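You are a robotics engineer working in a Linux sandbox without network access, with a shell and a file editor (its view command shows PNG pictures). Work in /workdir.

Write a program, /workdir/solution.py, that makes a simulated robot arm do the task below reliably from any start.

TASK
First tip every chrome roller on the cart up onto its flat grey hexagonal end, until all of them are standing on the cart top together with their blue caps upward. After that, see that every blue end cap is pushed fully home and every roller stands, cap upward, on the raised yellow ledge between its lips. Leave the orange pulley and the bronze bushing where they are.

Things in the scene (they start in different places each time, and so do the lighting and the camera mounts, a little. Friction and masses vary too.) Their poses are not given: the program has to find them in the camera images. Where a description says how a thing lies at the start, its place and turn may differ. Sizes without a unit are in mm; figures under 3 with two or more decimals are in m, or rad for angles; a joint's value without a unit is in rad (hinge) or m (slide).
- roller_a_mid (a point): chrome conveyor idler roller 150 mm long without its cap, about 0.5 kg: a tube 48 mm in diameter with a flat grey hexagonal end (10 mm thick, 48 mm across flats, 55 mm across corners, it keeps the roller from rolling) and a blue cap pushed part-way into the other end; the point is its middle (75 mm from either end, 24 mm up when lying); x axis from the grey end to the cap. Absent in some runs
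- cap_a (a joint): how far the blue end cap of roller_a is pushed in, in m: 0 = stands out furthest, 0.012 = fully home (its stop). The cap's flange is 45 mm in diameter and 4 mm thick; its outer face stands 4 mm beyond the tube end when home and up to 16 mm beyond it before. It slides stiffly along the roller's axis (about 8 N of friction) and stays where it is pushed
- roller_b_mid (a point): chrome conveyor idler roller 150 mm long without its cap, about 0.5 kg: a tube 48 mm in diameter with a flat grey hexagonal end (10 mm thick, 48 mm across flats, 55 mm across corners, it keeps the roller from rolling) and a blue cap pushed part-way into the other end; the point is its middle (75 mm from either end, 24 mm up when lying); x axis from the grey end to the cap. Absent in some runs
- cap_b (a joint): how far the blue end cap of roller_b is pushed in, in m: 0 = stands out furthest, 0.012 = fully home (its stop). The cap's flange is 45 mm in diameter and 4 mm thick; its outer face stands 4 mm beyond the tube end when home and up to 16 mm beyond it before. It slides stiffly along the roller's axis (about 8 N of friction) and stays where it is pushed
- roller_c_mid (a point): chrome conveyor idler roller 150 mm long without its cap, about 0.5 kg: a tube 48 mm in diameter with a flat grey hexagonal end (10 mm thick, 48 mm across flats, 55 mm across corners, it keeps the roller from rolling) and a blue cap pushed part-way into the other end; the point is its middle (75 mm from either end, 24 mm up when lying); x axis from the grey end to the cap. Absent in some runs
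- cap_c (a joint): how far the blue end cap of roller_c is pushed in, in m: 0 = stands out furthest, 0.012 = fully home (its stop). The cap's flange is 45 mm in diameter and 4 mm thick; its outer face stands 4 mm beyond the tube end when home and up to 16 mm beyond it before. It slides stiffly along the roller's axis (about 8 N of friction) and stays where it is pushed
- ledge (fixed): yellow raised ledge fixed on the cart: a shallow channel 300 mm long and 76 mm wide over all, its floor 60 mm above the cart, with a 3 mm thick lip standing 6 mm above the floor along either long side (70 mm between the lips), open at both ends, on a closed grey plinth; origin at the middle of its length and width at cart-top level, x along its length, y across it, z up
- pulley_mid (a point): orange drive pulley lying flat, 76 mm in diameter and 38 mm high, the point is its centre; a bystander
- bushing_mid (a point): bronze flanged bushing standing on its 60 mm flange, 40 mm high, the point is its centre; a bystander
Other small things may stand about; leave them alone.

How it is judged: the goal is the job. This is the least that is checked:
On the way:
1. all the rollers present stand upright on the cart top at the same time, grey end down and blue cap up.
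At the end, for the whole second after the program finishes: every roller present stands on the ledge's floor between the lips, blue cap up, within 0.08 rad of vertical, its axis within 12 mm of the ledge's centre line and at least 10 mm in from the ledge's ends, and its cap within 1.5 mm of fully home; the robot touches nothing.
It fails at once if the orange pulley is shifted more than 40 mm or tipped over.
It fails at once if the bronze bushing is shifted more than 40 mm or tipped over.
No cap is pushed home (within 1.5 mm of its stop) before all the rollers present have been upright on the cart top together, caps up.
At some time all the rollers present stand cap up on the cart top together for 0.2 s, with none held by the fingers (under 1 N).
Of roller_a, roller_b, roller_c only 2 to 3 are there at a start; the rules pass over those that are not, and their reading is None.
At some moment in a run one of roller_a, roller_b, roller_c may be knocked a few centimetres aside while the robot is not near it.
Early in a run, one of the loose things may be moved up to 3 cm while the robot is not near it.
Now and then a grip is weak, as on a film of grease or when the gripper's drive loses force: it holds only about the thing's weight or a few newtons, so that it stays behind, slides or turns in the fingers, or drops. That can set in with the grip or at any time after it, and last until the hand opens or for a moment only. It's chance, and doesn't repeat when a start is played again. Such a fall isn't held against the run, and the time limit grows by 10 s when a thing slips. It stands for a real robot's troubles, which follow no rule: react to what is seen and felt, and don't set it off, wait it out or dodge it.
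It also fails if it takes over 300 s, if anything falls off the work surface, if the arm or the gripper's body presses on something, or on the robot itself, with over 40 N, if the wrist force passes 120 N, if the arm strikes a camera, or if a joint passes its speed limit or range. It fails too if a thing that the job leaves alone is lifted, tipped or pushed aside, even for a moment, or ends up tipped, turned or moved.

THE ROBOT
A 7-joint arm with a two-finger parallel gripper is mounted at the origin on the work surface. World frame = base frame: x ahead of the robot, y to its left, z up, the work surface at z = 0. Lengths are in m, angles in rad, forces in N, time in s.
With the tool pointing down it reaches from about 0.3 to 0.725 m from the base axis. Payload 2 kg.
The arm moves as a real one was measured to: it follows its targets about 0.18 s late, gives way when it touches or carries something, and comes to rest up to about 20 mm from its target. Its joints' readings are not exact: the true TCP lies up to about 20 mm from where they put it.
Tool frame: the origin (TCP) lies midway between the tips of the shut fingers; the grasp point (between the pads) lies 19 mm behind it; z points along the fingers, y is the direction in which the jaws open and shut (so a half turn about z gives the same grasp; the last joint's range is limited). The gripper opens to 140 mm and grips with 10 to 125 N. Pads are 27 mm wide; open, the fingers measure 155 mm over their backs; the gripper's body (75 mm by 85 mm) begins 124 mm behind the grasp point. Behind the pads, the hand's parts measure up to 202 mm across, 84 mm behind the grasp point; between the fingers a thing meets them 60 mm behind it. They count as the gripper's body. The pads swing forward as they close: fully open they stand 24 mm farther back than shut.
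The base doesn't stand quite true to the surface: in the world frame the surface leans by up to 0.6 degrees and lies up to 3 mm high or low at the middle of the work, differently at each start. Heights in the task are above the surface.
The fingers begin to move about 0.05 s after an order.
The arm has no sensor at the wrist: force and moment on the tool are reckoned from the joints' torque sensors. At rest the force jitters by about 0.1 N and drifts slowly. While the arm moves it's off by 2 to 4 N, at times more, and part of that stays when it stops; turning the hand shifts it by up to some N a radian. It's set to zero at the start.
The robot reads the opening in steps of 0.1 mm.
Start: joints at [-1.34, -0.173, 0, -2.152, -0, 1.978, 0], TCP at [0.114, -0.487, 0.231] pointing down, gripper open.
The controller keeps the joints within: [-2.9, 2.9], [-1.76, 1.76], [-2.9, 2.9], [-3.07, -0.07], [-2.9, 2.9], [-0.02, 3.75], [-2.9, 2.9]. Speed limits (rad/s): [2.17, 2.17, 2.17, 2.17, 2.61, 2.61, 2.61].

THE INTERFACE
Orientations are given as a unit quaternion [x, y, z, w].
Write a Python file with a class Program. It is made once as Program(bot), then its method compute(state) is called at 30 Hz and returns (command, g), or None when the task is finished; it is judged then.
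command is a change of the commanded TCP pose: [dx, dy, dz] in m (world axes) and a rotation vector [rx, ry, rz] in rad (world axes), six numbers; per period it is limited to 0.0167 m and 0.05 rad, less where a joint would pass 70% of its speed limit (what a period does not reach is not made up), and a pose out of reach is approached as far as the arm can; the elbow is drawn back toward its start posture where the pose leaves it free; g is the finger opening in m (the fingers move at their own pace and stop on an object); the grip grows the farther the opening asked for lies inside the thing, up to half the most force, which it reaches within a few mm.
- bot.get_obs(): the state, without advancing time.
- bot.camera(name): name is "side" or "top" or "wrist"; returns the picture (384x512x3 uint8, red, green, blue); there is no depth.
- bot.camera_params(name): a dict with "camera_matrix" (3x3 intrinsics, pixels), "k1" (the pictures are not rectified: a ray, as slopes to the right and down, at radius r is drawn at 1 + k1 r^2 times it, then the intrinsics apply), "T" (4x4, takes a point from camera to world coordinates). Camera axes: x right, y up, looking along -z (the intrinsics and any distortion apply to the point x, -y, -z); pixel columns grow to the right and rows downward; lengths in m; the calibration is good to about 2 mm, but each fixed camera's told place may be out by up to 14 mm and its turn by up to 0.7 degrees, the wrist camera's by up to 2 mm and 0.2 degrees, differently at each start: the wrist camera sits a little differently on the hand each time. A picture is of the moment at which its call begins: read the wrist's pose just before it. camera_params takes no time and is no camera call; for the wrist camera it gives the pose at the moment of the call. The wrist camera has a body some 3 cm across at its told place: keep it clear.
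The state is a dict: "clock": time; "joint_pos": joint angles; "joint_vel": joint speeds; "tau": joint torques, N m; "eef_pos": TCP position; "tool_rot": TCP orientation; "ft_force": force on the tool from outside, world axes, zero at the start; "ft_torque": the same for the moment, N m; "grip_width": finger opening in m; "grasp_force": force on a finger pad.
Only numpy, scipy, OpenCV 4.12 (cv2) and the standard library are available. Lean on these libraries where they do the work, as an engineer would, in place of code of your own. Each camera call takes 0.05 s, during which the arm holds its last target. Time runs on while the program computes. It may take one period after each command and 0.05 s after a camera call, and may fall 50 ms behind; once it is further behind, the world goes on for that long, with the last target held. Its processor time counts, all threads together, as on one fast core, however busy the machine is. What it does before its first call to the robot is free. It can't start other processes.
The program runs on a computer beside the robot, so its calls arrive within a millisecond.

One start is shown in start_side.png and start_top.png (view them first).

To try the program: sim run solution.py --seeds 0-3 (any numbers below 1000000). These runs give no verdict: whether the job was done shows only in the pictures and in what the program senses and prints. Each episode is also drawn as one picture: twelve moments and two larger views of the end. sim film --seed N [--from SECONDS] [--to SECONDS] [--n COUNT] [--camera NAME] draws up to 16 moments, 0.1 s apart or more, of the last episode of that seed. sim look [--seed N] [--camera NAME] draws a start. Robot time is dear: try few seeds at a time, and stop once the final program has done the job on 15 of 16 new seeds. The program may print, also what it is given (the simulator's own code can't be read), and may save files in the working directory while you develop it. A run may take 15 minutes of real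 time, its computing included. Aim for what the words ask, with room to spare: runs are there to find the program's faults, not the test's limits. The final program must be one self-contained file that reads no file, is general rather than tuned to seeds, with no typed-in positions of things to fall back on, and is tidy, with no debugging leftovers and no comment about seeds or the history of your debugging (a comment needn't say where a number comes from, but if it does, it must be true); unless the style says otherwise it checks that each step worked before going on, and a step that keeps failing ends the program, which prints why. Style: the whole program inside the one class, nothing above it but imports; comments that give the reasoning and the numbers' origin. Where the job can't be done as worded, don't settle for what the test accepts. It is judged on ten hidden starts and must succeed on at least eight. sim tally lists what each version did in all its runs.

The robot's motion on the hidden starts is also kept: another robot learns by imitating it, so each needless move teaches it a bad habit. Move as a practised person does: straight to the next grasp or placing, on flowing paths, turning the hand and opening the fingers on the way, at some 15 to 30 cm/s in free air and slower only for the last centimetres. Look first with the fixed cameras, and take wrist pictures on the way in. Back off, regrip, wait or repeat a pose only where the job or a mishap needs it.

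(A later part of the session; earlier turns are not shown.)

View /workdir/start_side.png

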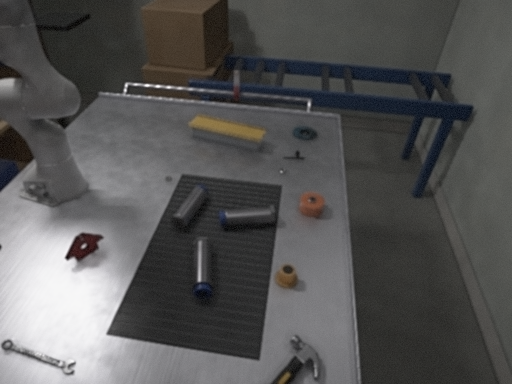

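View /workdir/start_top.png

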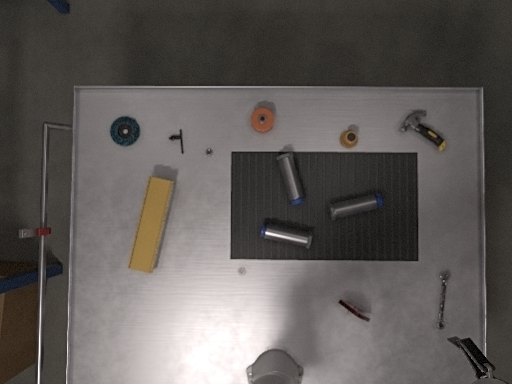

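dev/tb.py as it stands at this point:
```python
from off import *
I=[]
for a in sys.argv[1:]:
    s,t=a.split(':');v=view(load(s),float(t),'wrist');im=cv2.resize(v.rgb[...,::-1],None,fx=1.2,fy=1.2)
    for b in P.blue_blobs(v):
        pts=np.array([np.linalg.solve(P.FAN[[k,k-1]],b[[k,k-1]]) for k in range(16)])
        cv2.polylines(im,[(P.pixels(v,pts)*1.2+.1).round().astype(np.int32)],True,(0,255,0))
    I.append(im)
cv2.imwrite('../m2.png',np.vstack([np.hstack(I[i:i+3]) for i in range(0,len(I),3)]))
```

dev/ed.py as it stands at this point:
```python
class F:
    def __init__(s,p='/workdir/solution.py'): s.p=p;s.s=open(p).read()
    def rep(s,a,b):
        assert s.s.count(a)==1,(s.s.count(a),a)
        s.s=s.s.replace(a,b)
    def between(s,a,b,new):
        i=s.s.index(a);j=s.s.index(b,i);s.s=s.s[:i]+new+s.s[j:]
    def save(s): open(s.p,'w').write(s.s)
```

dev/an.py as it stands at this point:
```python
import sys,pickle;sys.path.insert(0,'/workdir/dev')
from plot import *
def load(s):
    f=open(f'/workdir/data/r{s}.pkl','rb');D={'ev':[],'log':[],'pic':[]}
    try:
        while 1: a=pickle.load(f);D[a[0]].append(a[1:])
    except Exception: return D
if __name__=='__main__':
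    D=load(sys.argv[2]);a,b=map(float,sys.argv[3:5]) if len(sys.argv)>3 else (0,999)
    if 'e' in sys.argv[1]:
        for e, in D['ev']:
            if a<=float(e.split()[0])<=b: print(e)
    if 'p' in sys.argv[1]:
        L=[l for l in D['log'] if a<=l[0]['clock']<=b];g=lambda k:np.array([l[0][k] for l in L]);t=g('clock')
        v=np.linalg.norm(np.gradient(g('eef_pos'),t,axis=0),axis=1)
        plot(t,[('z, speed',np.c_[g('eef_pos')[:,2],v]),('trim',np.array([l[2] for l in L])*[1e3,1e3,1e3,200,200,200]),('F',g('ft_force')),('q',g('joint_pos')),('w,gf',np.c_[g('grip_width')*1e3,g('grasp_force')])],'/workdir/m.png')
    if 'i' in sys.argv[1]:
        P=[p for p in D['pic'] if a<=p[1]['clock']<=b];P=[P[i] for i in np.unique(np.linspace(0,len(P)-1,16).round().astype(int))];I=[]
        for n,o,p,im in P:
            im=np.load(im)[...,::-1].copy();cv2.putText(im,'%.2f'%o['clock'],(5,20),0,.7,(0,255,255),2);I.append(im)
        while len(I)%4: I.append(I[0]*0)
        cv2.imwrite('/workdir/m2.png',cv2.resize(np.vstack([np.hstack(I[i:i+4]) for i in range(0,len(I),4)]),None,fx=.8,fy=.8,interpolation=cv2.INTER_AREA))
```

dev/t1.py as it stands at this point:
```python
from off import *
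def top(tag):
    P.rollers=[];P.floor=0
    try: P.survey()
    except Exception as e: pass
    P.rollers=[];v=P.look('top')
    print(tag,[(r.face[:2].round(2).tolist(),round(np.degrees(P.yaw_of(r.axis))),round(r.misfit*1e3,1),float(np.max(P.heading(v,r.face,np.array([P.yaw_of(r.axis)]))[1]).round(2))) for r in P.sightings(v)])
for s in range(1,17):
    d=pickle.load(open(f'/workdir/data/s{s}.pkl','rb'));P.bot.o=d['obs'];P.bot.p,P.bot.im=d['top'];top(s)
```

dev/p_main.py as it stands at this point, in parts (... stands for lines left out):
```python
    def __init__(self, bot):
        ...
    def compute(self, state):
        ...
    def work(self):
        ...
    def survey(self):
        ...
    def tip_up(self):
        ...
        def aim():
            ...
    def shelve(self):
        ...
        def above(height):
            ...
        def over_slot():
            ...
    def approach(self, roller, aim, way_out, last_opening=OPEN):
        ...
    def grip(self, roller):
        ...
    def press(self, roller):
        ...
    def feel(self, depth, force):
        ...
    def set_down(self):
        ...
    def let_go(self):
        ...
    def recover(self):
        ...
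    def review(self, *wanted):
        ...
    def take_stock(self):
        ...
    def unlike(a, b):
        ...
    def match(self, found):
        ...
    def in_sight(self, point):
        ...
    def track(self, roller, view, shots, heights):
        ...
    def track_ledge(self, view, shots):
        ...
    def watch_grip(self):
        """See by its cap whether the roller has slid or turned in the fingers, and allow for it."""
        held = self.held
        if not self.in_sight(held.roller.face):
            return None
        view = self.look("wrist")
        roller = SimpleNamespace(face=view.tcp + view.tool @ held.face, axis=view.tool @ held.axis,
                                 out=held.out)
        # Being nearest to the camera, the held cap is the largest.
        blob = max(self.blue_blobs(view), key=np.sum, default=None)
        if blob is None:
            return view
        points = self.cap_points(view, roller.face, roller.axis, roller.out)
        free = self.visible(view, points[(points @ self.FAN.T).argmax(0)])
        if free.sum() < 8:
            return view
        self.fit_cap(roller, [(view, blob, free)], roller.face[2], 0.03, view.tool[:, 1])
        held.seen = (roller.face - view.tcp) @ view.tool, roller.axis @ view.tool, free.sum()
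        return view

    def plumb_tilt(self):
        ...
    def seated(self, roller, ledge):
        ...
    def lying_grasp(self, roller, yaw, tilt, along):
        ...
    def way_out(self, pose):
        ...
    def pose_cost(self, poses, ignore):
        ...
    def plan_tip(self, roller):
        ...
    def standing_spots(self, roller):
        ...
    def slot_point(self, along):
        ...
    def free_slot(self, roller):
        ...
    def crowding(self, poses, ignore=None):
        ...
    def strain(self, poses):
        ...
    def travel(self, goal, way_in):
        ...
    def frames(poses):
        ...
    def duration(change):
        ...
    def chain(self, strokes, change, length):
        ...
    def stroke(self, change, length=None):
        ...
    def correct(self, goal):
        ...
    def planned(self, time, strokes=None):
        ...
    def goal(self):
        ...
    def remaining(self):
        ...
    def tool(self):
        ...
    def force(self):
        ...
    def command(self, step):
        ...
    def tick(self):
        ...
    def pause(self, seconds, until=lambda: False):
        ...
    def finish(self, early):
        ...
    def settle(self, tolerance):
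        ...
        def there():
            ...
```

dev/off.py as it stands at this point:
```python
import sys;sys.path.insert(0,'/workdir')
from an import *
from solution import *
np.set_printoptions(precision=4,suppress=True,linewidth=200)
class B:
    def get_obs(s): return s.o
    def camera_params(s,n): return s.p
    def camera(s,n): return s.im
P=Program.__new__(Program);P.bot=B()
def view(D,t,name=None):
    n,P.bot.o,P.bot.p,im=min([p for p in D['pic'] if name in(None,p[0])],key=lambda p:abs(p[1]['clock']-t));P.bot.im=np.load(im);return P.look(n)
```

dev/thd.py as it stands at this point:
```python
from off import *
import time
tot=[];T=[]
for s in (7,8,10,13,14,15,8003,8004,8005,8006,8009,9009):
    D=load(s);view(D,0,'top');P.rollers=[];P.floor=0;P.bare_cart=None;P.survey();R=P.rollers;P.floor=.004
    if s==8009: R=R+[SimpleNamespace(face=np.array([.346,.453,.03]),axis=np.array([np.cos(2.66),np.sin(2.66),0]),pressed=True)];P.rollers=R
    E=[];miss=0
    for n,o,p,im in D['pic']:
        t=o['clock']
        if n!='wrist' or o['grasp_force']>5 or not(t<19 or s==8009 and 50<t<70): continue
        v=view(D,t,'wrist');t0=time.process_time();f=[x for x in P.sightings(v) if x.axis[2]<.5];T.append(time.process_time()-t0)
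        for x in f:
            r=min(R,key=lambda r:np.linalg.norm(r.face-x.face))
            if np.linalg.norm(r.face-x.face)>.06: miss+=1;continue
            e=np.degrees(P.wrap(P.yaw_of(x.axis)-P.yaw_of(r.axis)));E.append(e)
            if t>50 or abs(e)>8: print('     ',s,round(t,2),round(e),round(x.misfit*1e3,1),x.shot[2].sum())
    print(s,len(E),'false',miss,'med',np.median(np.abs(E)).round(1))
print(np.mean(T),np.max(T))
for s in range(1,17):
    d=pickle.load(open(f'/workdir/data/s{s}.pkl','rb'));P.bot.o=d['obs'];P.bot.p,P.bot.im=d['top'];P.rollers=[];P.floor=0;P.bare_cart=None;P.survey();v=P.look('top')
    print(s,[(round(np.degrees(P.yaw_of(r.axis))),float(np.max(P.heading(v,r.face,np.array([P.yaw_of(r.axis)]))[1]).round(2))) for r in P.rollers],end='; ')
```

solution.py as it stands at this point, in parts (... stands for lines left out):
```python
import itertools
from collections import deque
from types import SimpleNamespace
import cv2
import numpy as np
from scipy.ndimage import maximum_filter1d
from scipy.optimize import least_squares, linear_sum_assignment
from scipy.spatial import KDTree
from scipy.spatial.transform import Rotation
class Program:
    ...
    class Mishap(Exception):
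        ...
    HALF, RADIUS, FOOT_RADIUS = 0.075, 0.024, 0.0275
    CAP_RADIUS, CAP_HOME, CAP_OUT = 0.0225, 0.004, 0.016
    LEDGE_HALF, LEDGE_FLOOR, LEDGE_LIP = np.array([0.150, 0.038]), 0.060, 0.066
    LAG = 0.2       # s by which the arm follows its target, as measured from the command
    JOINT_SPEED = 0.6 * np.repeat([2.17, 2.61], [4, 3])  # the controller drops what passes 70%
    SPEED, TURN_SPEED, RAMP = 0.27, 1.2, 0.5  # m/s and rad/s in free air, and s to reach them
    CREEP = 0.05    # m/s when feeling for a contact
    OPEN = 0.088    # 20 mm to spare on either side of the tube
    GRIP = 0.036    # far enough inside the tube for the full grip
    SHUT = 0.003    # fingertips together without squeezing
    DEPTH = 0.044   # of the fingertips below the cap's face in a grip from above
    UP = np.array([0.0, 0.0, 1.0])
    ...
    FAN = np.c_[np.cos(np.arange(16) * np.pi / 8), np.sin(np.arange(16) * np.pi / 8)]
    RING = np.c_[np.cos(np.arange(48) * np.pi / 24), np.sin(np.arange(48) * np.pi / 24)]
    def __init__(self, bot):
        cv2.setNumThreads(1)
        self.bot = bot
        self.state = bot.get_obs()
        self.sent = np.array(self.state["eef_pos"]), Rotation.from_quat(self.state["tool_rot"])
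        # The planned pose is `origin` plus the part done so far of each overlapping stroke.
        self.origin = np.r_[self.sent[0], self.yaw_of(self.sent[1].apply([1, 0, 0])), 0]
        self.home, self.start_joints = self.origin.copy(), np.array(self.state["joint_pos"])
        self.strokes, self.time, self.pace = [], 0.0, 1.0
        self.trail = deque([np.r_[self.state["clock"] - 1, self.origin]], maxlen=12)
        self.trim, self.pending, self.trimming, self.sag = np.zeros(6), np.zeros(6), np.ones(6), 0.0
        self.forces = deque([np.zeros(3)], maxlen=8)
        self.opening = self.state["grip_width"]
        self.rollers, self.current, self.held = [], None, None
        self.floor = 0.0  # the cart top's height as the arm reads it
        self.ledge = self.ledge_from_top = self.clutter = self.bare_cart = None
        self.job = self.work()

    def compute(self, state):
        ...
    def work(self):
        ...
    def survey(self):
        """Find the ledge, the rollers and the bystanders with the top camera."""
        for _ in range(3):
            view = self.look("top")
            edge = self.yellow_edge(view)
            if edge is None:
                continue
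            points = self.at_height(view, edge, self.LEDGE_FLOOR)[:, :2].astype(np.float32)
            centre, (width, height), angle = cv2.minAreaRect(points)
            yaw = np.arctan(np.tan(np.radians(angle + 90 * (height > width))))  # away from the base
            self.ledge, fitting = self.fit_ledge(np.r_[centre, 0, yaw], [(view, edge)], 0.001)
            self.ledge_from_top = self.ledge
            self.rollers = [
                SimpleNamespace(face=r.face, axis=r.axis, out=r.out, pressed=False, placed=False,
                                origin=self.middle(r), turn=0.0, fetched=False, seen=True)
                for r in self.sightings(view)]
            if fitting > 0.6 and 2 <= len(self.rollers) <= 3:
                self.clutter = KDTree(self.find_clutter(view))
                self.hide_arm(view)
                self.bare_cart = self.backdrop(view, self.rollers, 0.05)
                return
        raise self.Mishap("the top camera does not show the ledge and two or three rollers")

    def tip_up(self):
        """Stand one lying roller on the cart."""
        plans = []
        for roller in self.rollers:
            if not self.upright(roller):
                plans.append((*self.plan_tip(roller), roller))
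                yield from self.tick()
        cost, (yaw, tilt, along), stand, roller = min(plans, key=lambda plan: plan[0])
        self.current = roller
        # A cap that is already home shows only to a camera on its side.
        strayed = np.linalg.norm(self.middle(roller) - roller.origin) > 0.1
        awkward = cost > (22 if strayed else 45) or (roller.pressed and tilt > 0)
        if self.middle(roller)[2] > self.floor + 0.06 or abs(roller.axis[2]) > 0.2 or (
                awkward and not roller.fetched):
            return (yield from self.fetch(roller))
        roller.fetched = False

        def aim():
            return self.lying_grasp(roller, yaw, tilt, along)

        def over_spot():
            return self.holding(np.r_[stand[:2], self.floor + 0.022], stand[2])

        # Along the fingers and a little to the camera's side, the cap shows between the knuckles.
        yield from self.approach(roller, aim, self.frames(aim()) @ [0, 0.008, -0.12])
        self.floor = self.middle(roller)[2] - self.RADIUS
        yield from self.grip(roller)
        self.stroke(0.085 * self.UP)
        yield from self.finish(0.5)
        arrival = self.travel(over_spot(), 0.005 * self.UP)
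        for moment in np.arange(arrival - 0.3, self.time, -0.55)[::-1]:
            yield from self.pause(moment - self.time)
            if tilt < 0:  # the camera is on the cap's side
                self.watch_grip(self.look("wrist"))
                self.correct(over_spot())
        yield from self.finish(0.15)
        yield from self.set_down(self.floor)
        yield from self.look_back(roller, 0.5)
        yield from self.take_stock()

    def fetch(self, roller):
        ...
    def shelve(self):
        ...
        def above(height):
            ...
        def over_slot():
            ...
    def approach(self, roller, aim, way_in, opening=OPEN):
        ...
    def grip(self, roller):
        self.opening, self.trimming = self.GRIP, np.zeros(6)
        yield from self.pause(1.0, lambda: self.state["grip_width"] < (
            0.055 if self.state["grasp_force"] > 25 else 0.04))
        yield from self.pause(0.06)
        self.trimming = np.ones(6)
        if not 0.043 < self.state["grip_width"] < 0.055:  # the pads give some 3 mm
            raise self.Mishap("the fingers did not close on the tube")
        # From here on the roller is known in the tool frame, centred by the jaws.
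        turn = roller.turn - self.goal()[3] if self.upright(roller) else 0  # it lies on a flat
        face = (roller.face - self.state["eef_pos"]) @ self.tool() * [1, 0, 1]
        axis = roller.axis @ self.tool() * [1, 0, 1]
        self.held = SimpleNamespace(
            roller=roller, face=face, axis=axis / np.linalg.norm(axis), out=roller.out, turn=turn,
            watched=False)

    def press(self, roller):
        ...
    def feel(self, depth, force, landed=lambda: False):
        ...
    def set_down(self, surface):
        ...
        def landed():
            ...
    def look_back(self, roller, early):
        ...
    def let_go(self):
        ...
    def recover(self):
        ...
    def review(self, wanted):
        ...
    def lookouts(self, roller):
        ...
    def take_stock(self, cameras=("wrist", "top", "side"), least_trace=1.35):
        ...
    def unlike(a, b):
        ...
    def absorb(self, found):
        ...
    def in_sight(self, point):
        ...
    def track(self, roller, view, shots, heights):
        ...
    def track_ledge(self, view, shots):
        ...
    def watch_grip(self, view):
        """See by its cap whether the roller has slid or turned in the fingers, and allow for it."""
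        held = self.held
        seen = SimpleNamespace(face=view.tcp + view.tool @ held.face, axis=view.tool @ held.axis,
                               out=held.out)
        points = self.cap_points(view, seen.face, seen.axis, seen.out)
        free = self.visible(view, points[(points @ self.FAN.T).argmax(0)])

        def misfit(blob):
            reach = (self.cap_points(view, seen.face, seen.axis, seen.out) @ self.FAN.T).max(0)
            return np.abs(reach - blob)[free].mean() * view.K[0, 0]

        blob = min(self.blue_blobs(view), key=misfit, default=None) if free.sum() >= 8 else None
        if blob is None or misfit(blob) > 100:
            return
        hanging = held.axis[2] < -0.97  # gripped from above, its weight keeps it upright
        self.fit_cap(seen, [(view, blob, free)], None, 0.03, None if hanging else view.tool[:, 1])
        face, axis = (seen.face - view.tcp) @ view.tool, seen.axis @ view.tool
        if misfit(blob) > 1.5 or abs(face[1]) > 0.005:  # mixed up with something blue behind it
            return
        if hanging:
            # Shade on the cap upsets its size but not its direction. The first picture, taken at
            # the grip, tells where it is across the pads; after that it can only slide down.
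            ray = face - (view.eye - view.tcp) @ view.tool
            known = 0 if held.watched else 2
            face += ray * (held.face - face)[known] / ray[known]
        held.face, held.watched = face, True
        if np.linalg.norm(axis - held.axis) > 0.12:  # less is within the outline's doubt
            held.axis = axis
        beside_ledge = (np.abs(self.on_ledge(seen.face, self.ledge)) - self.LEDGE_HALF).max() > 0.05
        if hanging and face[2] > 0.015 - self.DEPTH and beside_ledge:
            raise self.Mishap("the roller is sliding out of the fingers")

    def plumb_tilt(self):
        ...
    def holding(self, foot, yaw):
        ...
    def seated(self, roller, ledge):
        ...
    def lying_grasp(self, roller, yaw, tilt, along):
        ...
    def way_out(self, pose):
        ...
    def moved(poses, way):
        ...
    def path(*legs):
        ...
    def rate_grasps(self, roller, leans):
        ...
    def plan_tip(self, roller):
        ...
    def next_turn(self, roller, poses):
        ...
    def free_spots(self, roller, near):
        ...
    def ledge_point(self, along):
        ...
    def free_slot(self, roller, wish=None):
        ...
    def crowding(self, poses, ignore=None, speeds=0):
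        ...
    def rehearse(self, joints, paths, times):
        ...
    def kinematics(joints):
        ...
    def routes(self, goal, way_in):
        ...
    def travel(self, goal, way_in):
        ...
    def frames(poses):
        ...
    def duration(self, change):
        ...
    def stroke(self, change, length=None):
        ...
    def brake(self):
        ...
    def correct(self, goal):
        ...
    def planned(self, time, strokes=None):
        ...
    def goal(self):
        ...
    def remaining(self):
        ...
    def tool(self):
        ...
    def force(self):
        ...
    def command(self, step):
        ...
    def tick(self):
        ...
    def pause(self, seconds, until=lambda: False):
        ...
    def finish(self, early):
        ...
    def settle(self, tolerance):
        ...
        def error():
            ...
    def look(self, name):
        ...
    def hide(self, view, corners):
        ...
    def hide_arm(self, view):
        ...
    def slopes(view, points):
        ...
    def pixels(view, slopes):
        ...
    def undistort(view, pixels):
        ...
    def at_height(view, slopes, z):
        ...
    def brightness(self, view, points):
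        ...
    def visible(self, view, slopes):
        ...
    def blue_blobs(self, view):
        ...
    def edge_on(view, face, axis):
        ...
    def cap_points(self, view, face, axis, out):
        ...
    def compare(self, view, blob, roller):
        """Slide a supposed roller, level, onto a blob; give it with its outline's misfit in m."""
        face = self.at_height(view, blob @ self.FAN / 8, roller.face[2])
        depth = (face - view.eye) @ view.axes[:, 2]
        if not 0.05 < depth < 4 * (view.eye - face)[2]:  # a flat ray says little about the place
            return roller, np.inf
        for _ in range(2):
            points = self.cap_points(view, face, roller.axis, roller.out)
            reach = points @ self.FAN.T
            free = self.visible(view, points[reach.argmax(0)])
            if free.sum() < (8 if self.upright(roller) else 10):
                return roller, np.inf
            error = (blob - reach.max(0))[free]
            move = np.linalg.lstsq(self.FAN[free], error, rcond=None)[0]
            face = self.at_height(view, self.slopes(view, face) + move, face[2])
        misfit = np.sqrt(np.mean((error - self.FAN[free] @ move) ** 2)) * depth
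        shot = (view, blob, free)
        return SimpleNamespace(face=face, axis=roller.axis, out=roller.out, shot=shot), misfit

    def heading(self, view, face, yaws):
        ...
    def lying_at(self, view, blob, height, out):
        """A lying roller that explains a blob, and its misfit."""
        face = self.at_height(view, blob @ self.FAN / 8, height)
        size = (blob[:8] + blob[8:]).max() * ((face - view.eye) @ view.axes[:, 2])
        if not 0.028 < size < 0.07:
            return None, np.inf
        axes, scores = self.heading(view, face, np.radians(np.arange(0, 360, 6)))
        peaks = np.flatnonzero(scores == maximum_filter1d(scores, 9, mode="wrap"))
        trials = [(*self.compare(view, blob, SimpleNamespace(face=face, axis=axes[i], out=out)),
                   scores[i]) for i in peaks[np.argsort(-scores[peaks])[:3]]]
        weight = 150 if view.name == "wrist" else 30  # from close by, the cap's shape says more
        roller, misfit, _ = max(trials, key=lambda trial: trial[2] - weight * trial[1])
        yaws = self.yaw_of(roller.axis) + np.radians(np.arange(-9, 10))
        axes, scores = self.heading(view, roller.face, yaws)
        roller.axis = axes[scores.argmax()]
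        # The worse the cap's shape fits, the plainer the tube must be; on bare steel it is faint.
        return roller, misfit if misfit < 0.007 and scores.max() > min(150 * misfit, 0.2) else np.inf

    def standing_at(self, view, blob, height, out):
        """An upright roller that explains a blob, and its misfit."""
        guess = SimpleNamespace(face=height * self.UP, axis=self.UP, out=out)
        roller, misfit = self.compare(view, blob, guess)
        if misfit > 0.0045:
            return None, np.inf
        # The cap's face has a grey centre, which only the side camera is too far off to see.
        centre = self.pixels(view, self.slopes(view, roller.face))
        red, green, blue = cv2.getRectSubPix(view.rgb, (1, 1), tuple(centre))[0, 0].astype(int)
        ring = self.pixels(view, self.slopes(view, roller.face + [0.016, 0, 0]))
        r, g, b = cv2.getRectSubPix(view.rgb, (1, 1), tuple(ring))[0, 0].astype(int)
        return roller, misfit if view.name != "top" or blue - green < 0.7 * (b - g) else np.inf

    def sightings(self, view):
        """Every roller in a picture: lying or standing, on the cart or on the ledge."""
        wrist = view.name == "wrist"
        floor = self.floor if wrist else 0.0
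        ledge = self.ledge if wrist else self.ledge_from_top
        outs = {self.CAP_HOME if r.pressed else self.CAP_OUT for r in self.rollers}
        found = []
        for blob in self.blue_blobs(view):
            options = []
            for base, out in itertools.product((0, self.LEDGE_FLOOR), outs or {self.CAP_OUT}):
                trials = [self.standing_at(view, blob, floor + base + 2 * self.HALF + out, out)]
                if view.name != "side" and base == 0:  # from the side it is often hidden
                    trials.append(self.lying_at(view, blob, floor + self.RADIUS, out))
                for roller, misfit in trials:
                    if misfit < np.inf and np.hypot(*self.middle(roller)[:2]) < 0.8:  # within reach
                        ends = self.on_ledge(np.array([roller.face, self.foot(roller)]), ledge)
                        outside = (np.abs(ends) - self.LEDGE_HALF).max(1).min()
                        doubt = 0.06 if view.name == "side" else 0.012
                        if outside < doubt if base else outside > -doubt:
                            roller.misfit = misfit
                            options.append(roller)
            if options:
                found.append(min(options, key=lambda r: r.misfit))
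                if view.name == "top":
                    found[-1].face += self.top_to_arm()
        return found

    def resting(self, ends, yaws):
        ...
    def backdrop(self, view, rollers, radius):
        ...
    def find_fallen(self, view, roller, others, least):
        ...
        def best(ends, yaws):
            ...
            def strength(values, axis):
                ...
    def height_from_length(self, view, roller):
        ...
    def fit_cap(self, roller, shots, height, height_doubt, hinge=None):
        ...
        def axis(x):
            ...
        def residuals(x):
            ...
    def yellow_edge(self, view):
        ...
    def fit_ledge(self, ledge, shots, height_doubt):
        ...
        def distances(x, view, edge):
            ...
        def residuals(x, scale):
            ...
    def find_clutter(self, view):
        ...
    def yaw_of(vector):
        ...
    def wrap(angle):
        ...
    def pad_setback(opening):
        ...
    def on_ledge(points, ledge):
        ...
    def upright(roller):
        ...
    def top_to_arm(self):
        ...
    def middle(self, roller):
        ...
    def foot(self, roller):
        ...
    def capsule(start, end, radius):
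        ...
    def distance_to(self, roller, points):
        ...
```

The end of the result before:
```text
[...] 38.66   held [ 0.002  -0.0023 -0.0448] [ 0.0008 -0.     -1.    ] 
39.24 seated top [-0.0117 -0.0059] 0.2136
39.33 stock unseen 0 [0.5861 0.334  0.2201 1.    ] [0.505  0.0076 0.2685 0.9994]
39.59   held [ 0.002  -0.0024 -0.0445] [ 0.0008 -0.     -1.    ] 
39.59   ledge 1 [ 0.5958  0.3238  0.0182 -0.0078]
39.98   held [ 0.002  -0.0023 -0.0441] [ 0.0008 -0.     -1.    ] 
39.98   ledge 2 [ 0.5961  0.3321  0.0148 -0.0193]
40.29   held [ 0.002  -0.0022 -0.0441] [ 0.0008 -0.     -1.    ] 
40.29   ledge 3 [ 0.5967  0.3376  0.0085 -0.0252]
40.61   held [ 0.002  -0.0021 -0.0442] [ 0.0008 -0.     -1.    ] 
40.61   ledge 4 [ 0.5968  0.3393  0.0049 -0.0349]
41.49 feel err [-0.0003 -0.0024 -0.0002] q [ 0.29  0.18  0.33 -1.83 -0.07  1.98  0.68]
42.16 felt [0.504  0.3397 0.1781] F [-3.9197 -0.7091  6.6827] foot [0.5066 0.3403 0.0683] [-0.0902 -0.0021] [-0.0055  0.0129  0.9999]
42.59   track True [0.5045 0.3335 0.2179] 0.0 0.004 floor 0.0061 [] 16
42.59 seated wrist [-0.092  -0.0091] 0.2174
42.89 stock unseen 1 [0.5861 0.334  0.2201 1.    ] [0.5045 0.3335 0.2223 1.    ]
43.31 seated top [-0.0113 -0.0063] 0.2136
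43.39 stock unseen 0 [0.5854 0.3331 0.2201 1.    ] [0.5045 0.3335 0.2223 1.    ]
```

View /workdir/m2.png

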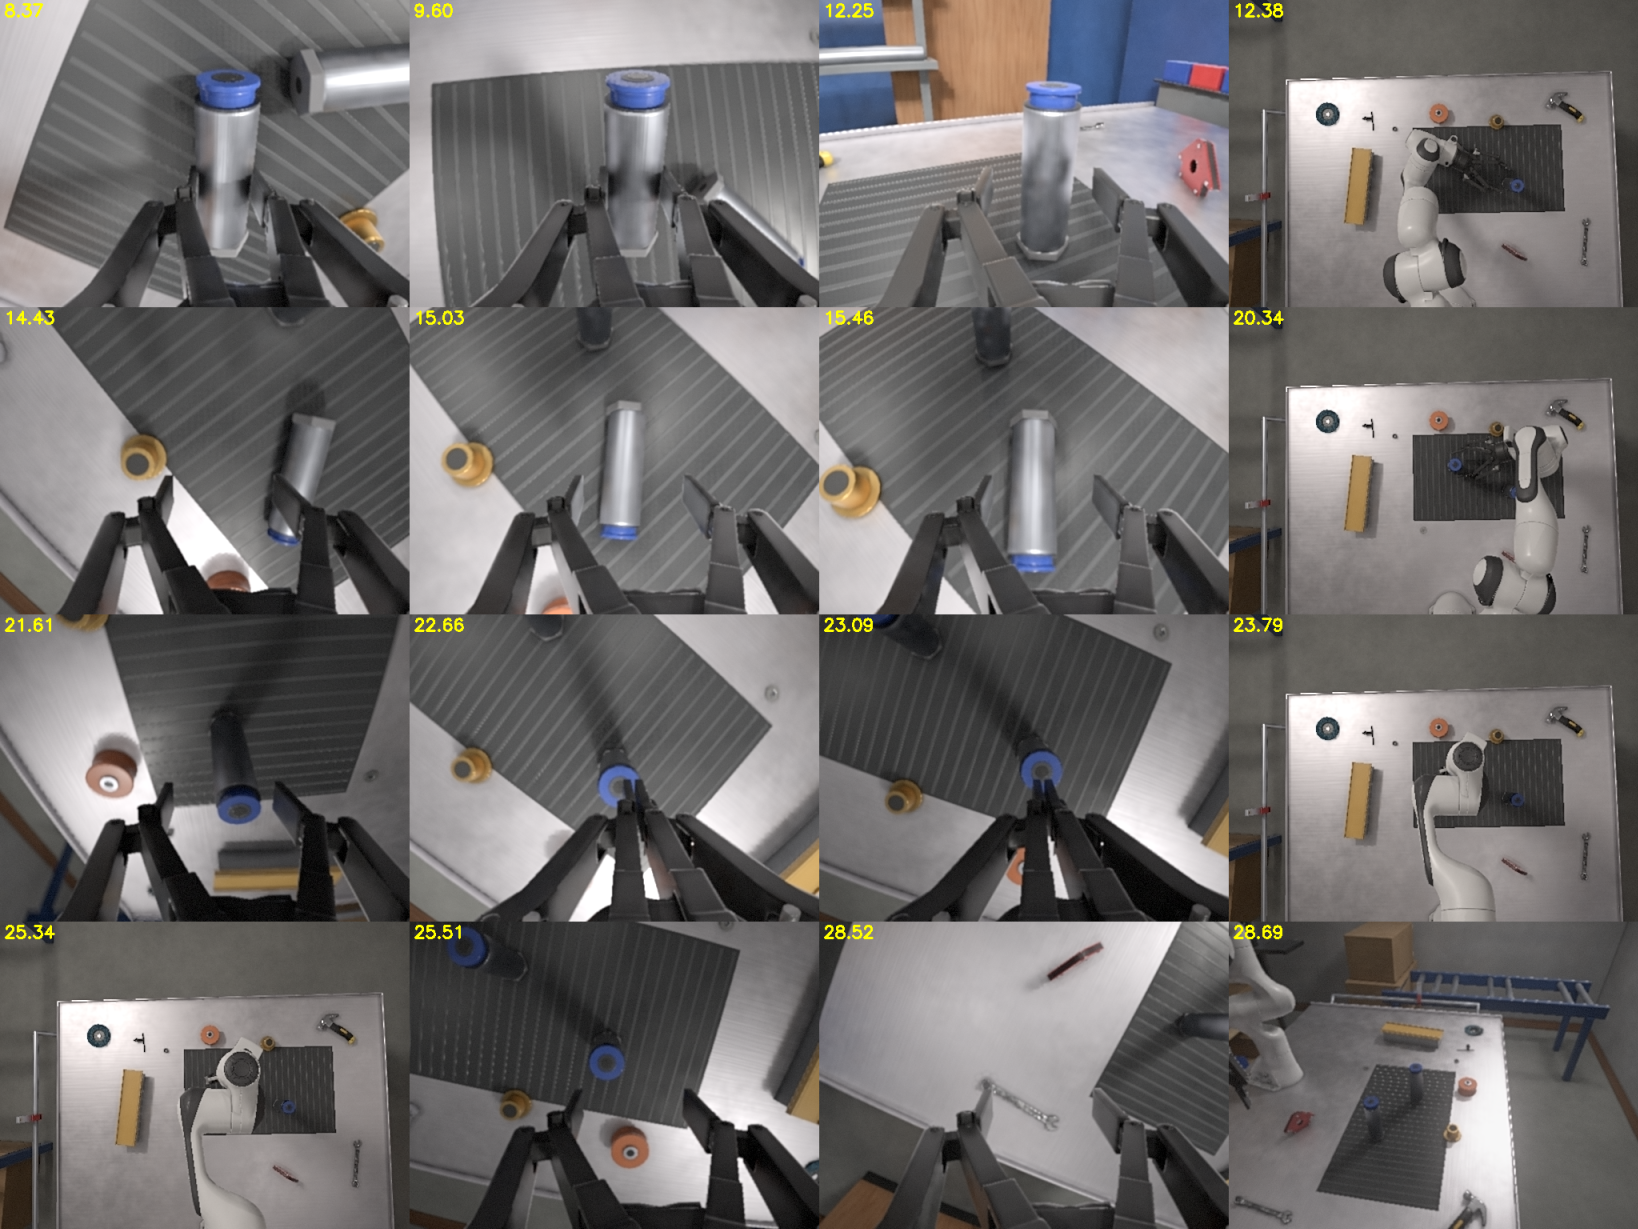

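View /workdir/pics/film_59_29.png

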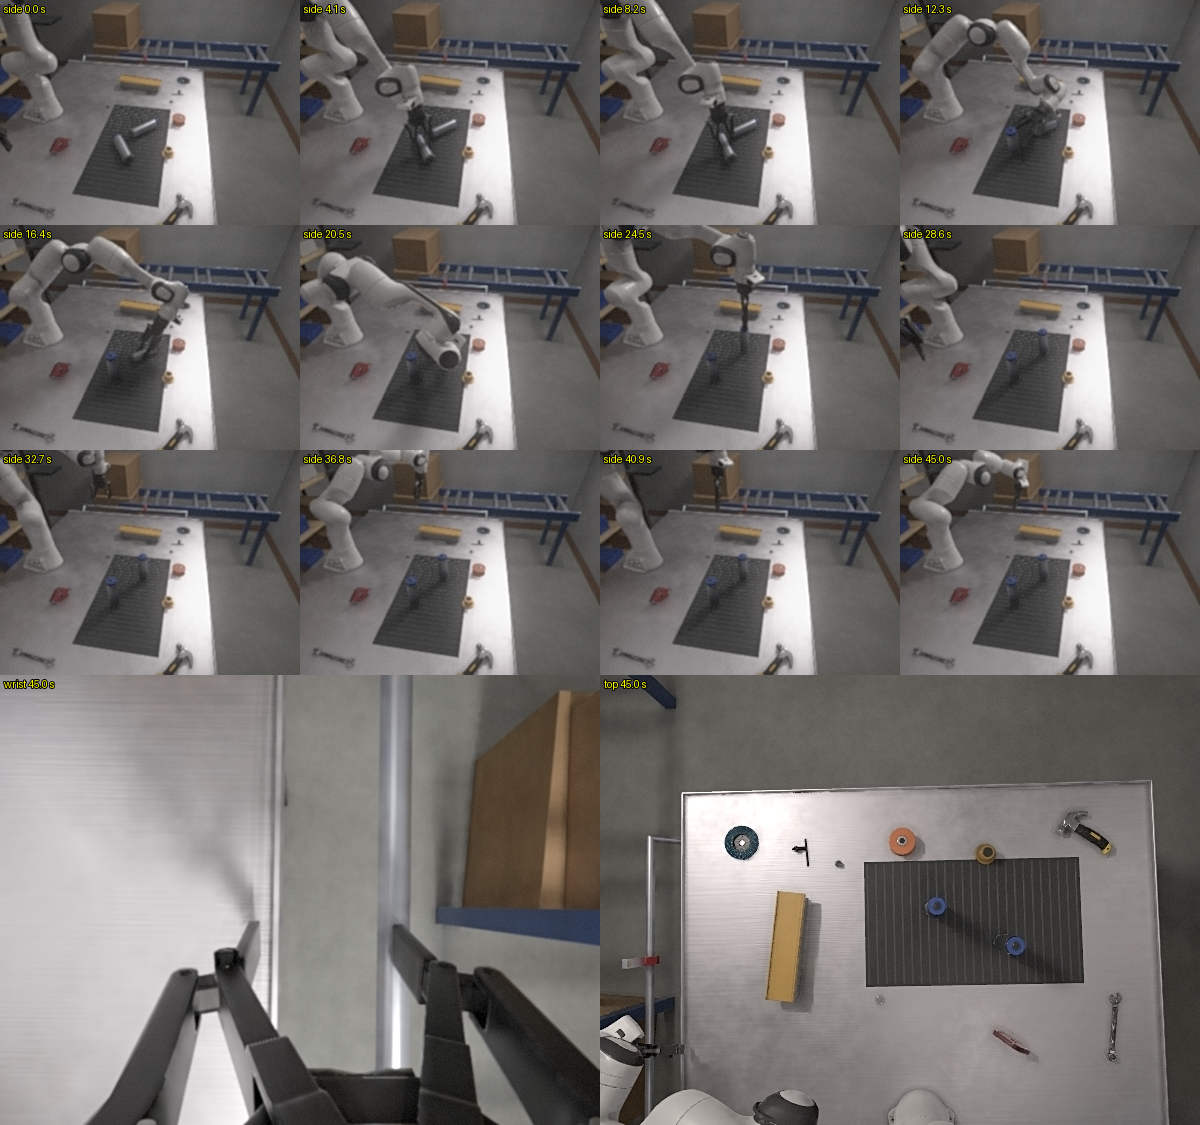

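```bash
cd /workdir/dev && cat > t1.py <<'E'
from off import *
T=[];Fa=[]
def top(tag):
    v=P.look('top');r_,g_,b_=cv2.split(v.rgb);ex=cv2.subtract(b_,cv2.max(r_,g_));rows=[]
    for b in P.blue_blobs(v):
        r,m=P.lying_at(v,b,.024,.016)
        if r is None or not hasattr(r,'shot'): continue
        m2=P.compare(v,b,r)[1];sc=P.heading(v,r.face,np.array([P.yaw_of(r.axis)]))[1][0]
        st=cv2.getRectSubPix(ex,(9,9),tuple(P.pixels(v,P.slopes(v,r.face)))).max()
        rows.append([tag,r.face[0],r.face[1],m2*1e3,sc,np.hypot(*P.middle(r)[:2]),np.hypot(*r.face[:2]),st,m<1])
    mx=max(x[7] for x in rows)
    for x in rows: x[7]/=mx;(T if abs(x[2])<.6 and .3<x[1]<.8 and x[4]>.2 else Fa).append(x)
for s in range(1,17):
    d=pickle.load(open(f'/workdir/data/s{s}.pkl','rb'));P.bot.o=d['obs'];P.bot.p,P.bot.im=d['top'];top(s)
for s in range(17,32): view(load(s),0,'top');top(s)
np.set_printoptions(precision=2);T=np.array(T,float);Fa=np.array(Fa,float);print(len(T),T.min(0),T.max(0),np.sort(T[:,4])[:5],np.sort(T[:,3])[-5:]);print(Fa[np.argsort(-Fa[:,4])[:10]])
E
python3 t1.py; python3 tb.py 28:18.34 28:18.56 28:18.77 28:18.99 31:40.61 31:42.59
```

View /workdir/m2.png

```text
83 [ 1.    0.38 -0.55  0.91  0.28  0.45  0.41  0.55  1.  ] [31.    0.7   0.24  3.21  0.71  0.69  0.72  1.    1.  ] [0.28 0.29 0.3  0.41 0.46] [2.36 2.39 2.57 2.95 3.21]
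[[ 8.    0.3   0.81  3.95  0.61  0.95  0.87  0.26  1.  ]
 [12.    0.3   0.84  3.36  0.25  0.97  0.89  0.21  1.  ]
 [29.    0.33  0.72  5.72  0.2   0.75  0.79  0.28  1.  ]
 [ 5.    0.33  0.73  3.55  0.12  0.77  0.8   0.34  0.  ]
 [ 4.    0.32  0.73  5.02  0.11  0.77  0.8   0.47  0.  ]
 [10.    0.33  0.74  5.27  0.06  0.78  0.81  0.35  0.  ]
 [ 1.    0.31  0.75  3.45  0.05  0.78  0.81  0.34  0.  ]
 [26.    0.32  0.74  3.49  0.04  0.77  0.81  0.54  0.  ]
 [24.    0.3   0.75  3.51  0.04  0.84  0.81  0.33  0.  ]
 [14.    0.32  0.73  4.64  0.04  0.88  0.79  0.24  0.  ]]
```

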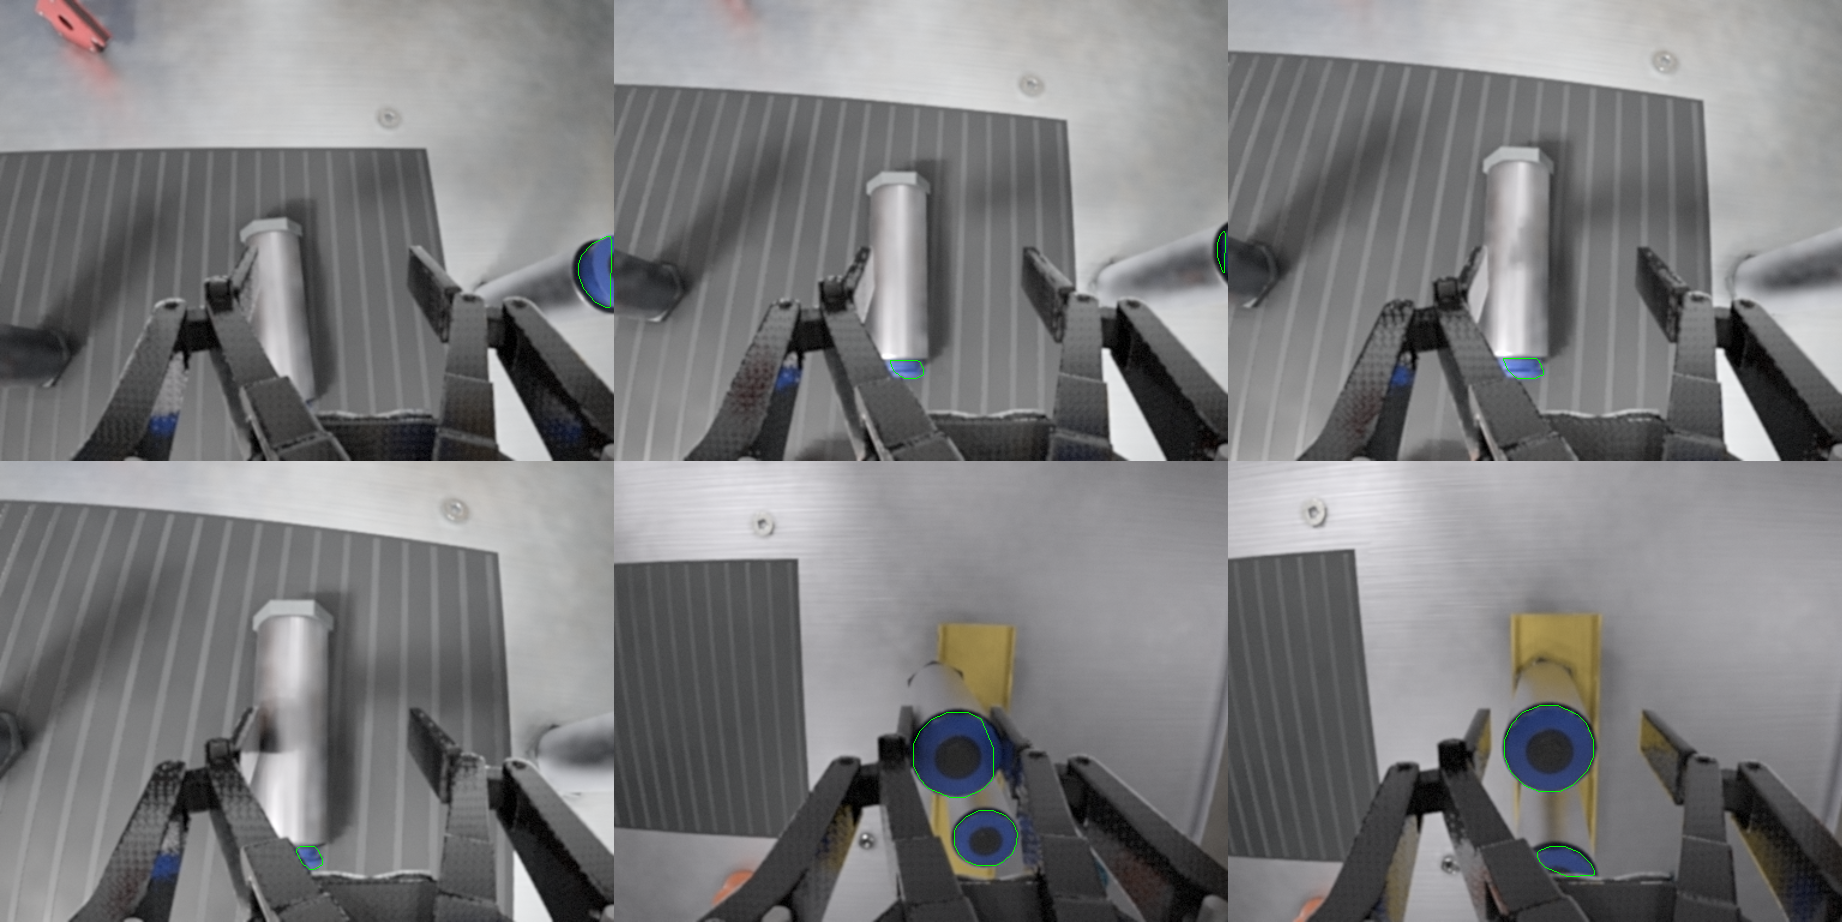

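```bash
cd /workdir/dev && python3 - <<'E'
from ed import F
f=F()
f.rep("            if free.sum() < (8 if self.upright(roller) else 10):\n","            if free.sum() < 8:\n")
f.between("        # The worse the cap's shape fits","    def standing_at","""        # The worse the cap's shape fits, the plainer the tube must be; on bare steel it is faint.
        if scores.max() < np.interp(misfit, [0, 0.0013, 0.0032, 0.007], [0, 0.18, 0.2, 0.7]):
            return None, np.inf
        # Half a cap can confirm a known roller, but is too little to go by otherwise.
        if roller.shot[2].sum() < 10 and all(self.unlike(r, roller) > 0.05 for r in self.rollers):
            return None, np.inf
        return roller, misfit

""")
f.rep("""        yaws = self.yaw_of(roller.axis) + np.radians(np.arange(-9, 10))
""","""        if misfit > 0.007:
            return None, np.inf
        yaws = self.yaw_of(roller.axis) + np.radians(np.arange(-9, 10))
""")
f.rep("if not 0.028 < size < 0.07","if not 0.024 < size < 0.07")
f.rep("self.frames(aim()) @ [0, 0.008, -0.12]","self.frames(aim()) @ [0, 0.012, -0.12]")
f.rep("""            self.rollers = [
                SimpleNamespace(face""","""            found = [r for r in self.sightings(view) if np.hypot(*self.middle(r)[:2]) < 0.74]
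            self.rollers = [
                SimpleNamespace(face""")
f.rep("""                for r in self.sightings(view)]
            if fitting > 0.6 and 2 <= len(self.rollers) <= 3:
""","""                for r in found]
            if fitting > 0.6 and 2 <= len(found) <= 3:
                self.decoys = [blob for blob in self.blue_blobs(view)
                               if not any(np.array_equal(blob, r.shot[1]) for r in found)]
""")
f.rep("""            options = []
            for base, out""","""            if view.name == "top" and any(np.abs(blob - d).mean() < 0.006 for d in self.decoys):
                continue
            options = []
            for base, out""")
f.rep("""        self.floor = 0.0  #""","""        self.decoys = []  # outlines of the other blue things in the top picture
        self.floor = 0.0  #""")
f.rep("""        held.face, held.watched = face, True
        if np.linalg.norm(axis - held.axis) > 0.12:  # less is within the outline's doubt
            held.axis = axis
""","""        else:
            # Glare can change the cap's outline as a turn does, but a real turn about the pads
            # also carries the cap round.
            swung = (face - held.pivot) / np.linalg.norm(face - held.pivot)
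            if min(np.linalg.norm([axis, swung] - held.axis, axis=1)) > 0.12:
                held.axis = (axis + swung) / np.linalg.norm(axis + swung)
        held.face, held.watched = face, True
""")
f.rep("""        self.held = SimpleNamespace(
            roller=roller, face=face, axis=axis / np.linalg.norm(axis), out=roller.out, turn=turn,
            watched=False)
""","""        axis /= np.linalg.norm(axis)
        pivot = face - (face - [0, 0, -0.019]) @ axis * axis  # on its axis, next to the grasp point
        self.held = SimpleNamespace(roller=roller, face=face, axis=axis, out=roller.out, turn=turn,
                                    pivot=pivot, watched=False)
""")
f.save()
E
sed -i 's/^P=Program.__new__(Program);/P=Program.__new__(Program);P.decoys=[];P.rollers=[];/' off.py; sed -i 's/P.bare_cart=None;/P.bare_cart=None;P.decoys=[];/g' thd.py; python3 thd.py | sed 's/np.float64//g' | grep -v "   8009"
cat > t7.py <<'E'
from off import *
D=load(28);view(D,0,'top');P.floor=0;P.bare_cart=None;P.survey();P.floor=.012
for t in (18.34,18.56,18.77,18.99): print(t,[(x.face,P.yaw_of(x.axis),x.shot[2].sum()) for x in P.sightings(view(D,t,'wrist'))])
E
python3 t7.py; python3 an.py p 8029 22 27
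```

```bash
cd /workdir && sim film --seed 29 --from 23.6 --to 26 --n 12 --camera wrist
```

```text
7 20 false 0 med 2.0
8 21 false 0 med 1.0
10 18 false 0 med 1.0
13 13 false 0 med 0.0
14 26 false 0 med 1.0
15 14 false 0 med 1.0
8003 16 false 0 med 1.0
8004 20 false 0 med 2.0
8005 11 false 0 med 1.0
8006 12 false 0 med 0.0
8009 44 false 0 med 1.0
9009 26 false 0 med 1.0
0.009819333356275294 0.02638463900000021
1 [(-106, 0.59), (-4, 0.57)]; 2 [(112, 0.59), (60, 0.57), (58, 0.29)]; 3 [(51, 0.54), (-109, 0.56), (90, 0.57)]; 4 [(-66, 0.59), (-118, 0.56), (56, 0.67)]; 5 [(121, 0.48), (38, 0.61)]; 6 [(-32, 0.51), (143, 0.5)]; 7 [(2, 0.55), (-156, 0.58), (30, 0.46)]; 8 [(118, 0.7), (130, 0.7), (-66, 0.63)]; 9 [(-105, 0.59), (-107, 0.56), (-53, 0.55)]; 10 [(-4, 0.53), (-35, 0.47), (67, 0.53)]; 11 [(-107, 0.28), (112, 0.7), (-120, 0.47)]; 12 [(77, 0.65), (-84, 0.53), (-89, 0.55)]; 13 [(79, 0.53), (130, 0.55), (-162, 0.66)]; 14 [(135, 0.6), (119, 0.63), (-130, 0.68)]; 15 [(178, 0.62), (-126, 0.6)]; 16 [(-170, 0.54), (-56, 0.61), (-139, 0.6)]; 
18.34 []
18.56 [(array([ 0.6331, -0.0278,  0.036 ]), np.float64(0.0698131700797732), np.int64(8))]
18.77 [(array([ 0.6331, -0.0263,  0.036 ]), np.float64(0.017453292519943306), np.int64(8))]
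18.99 []
```

```text
picture: /workdir/pics/part_4_29.png
```

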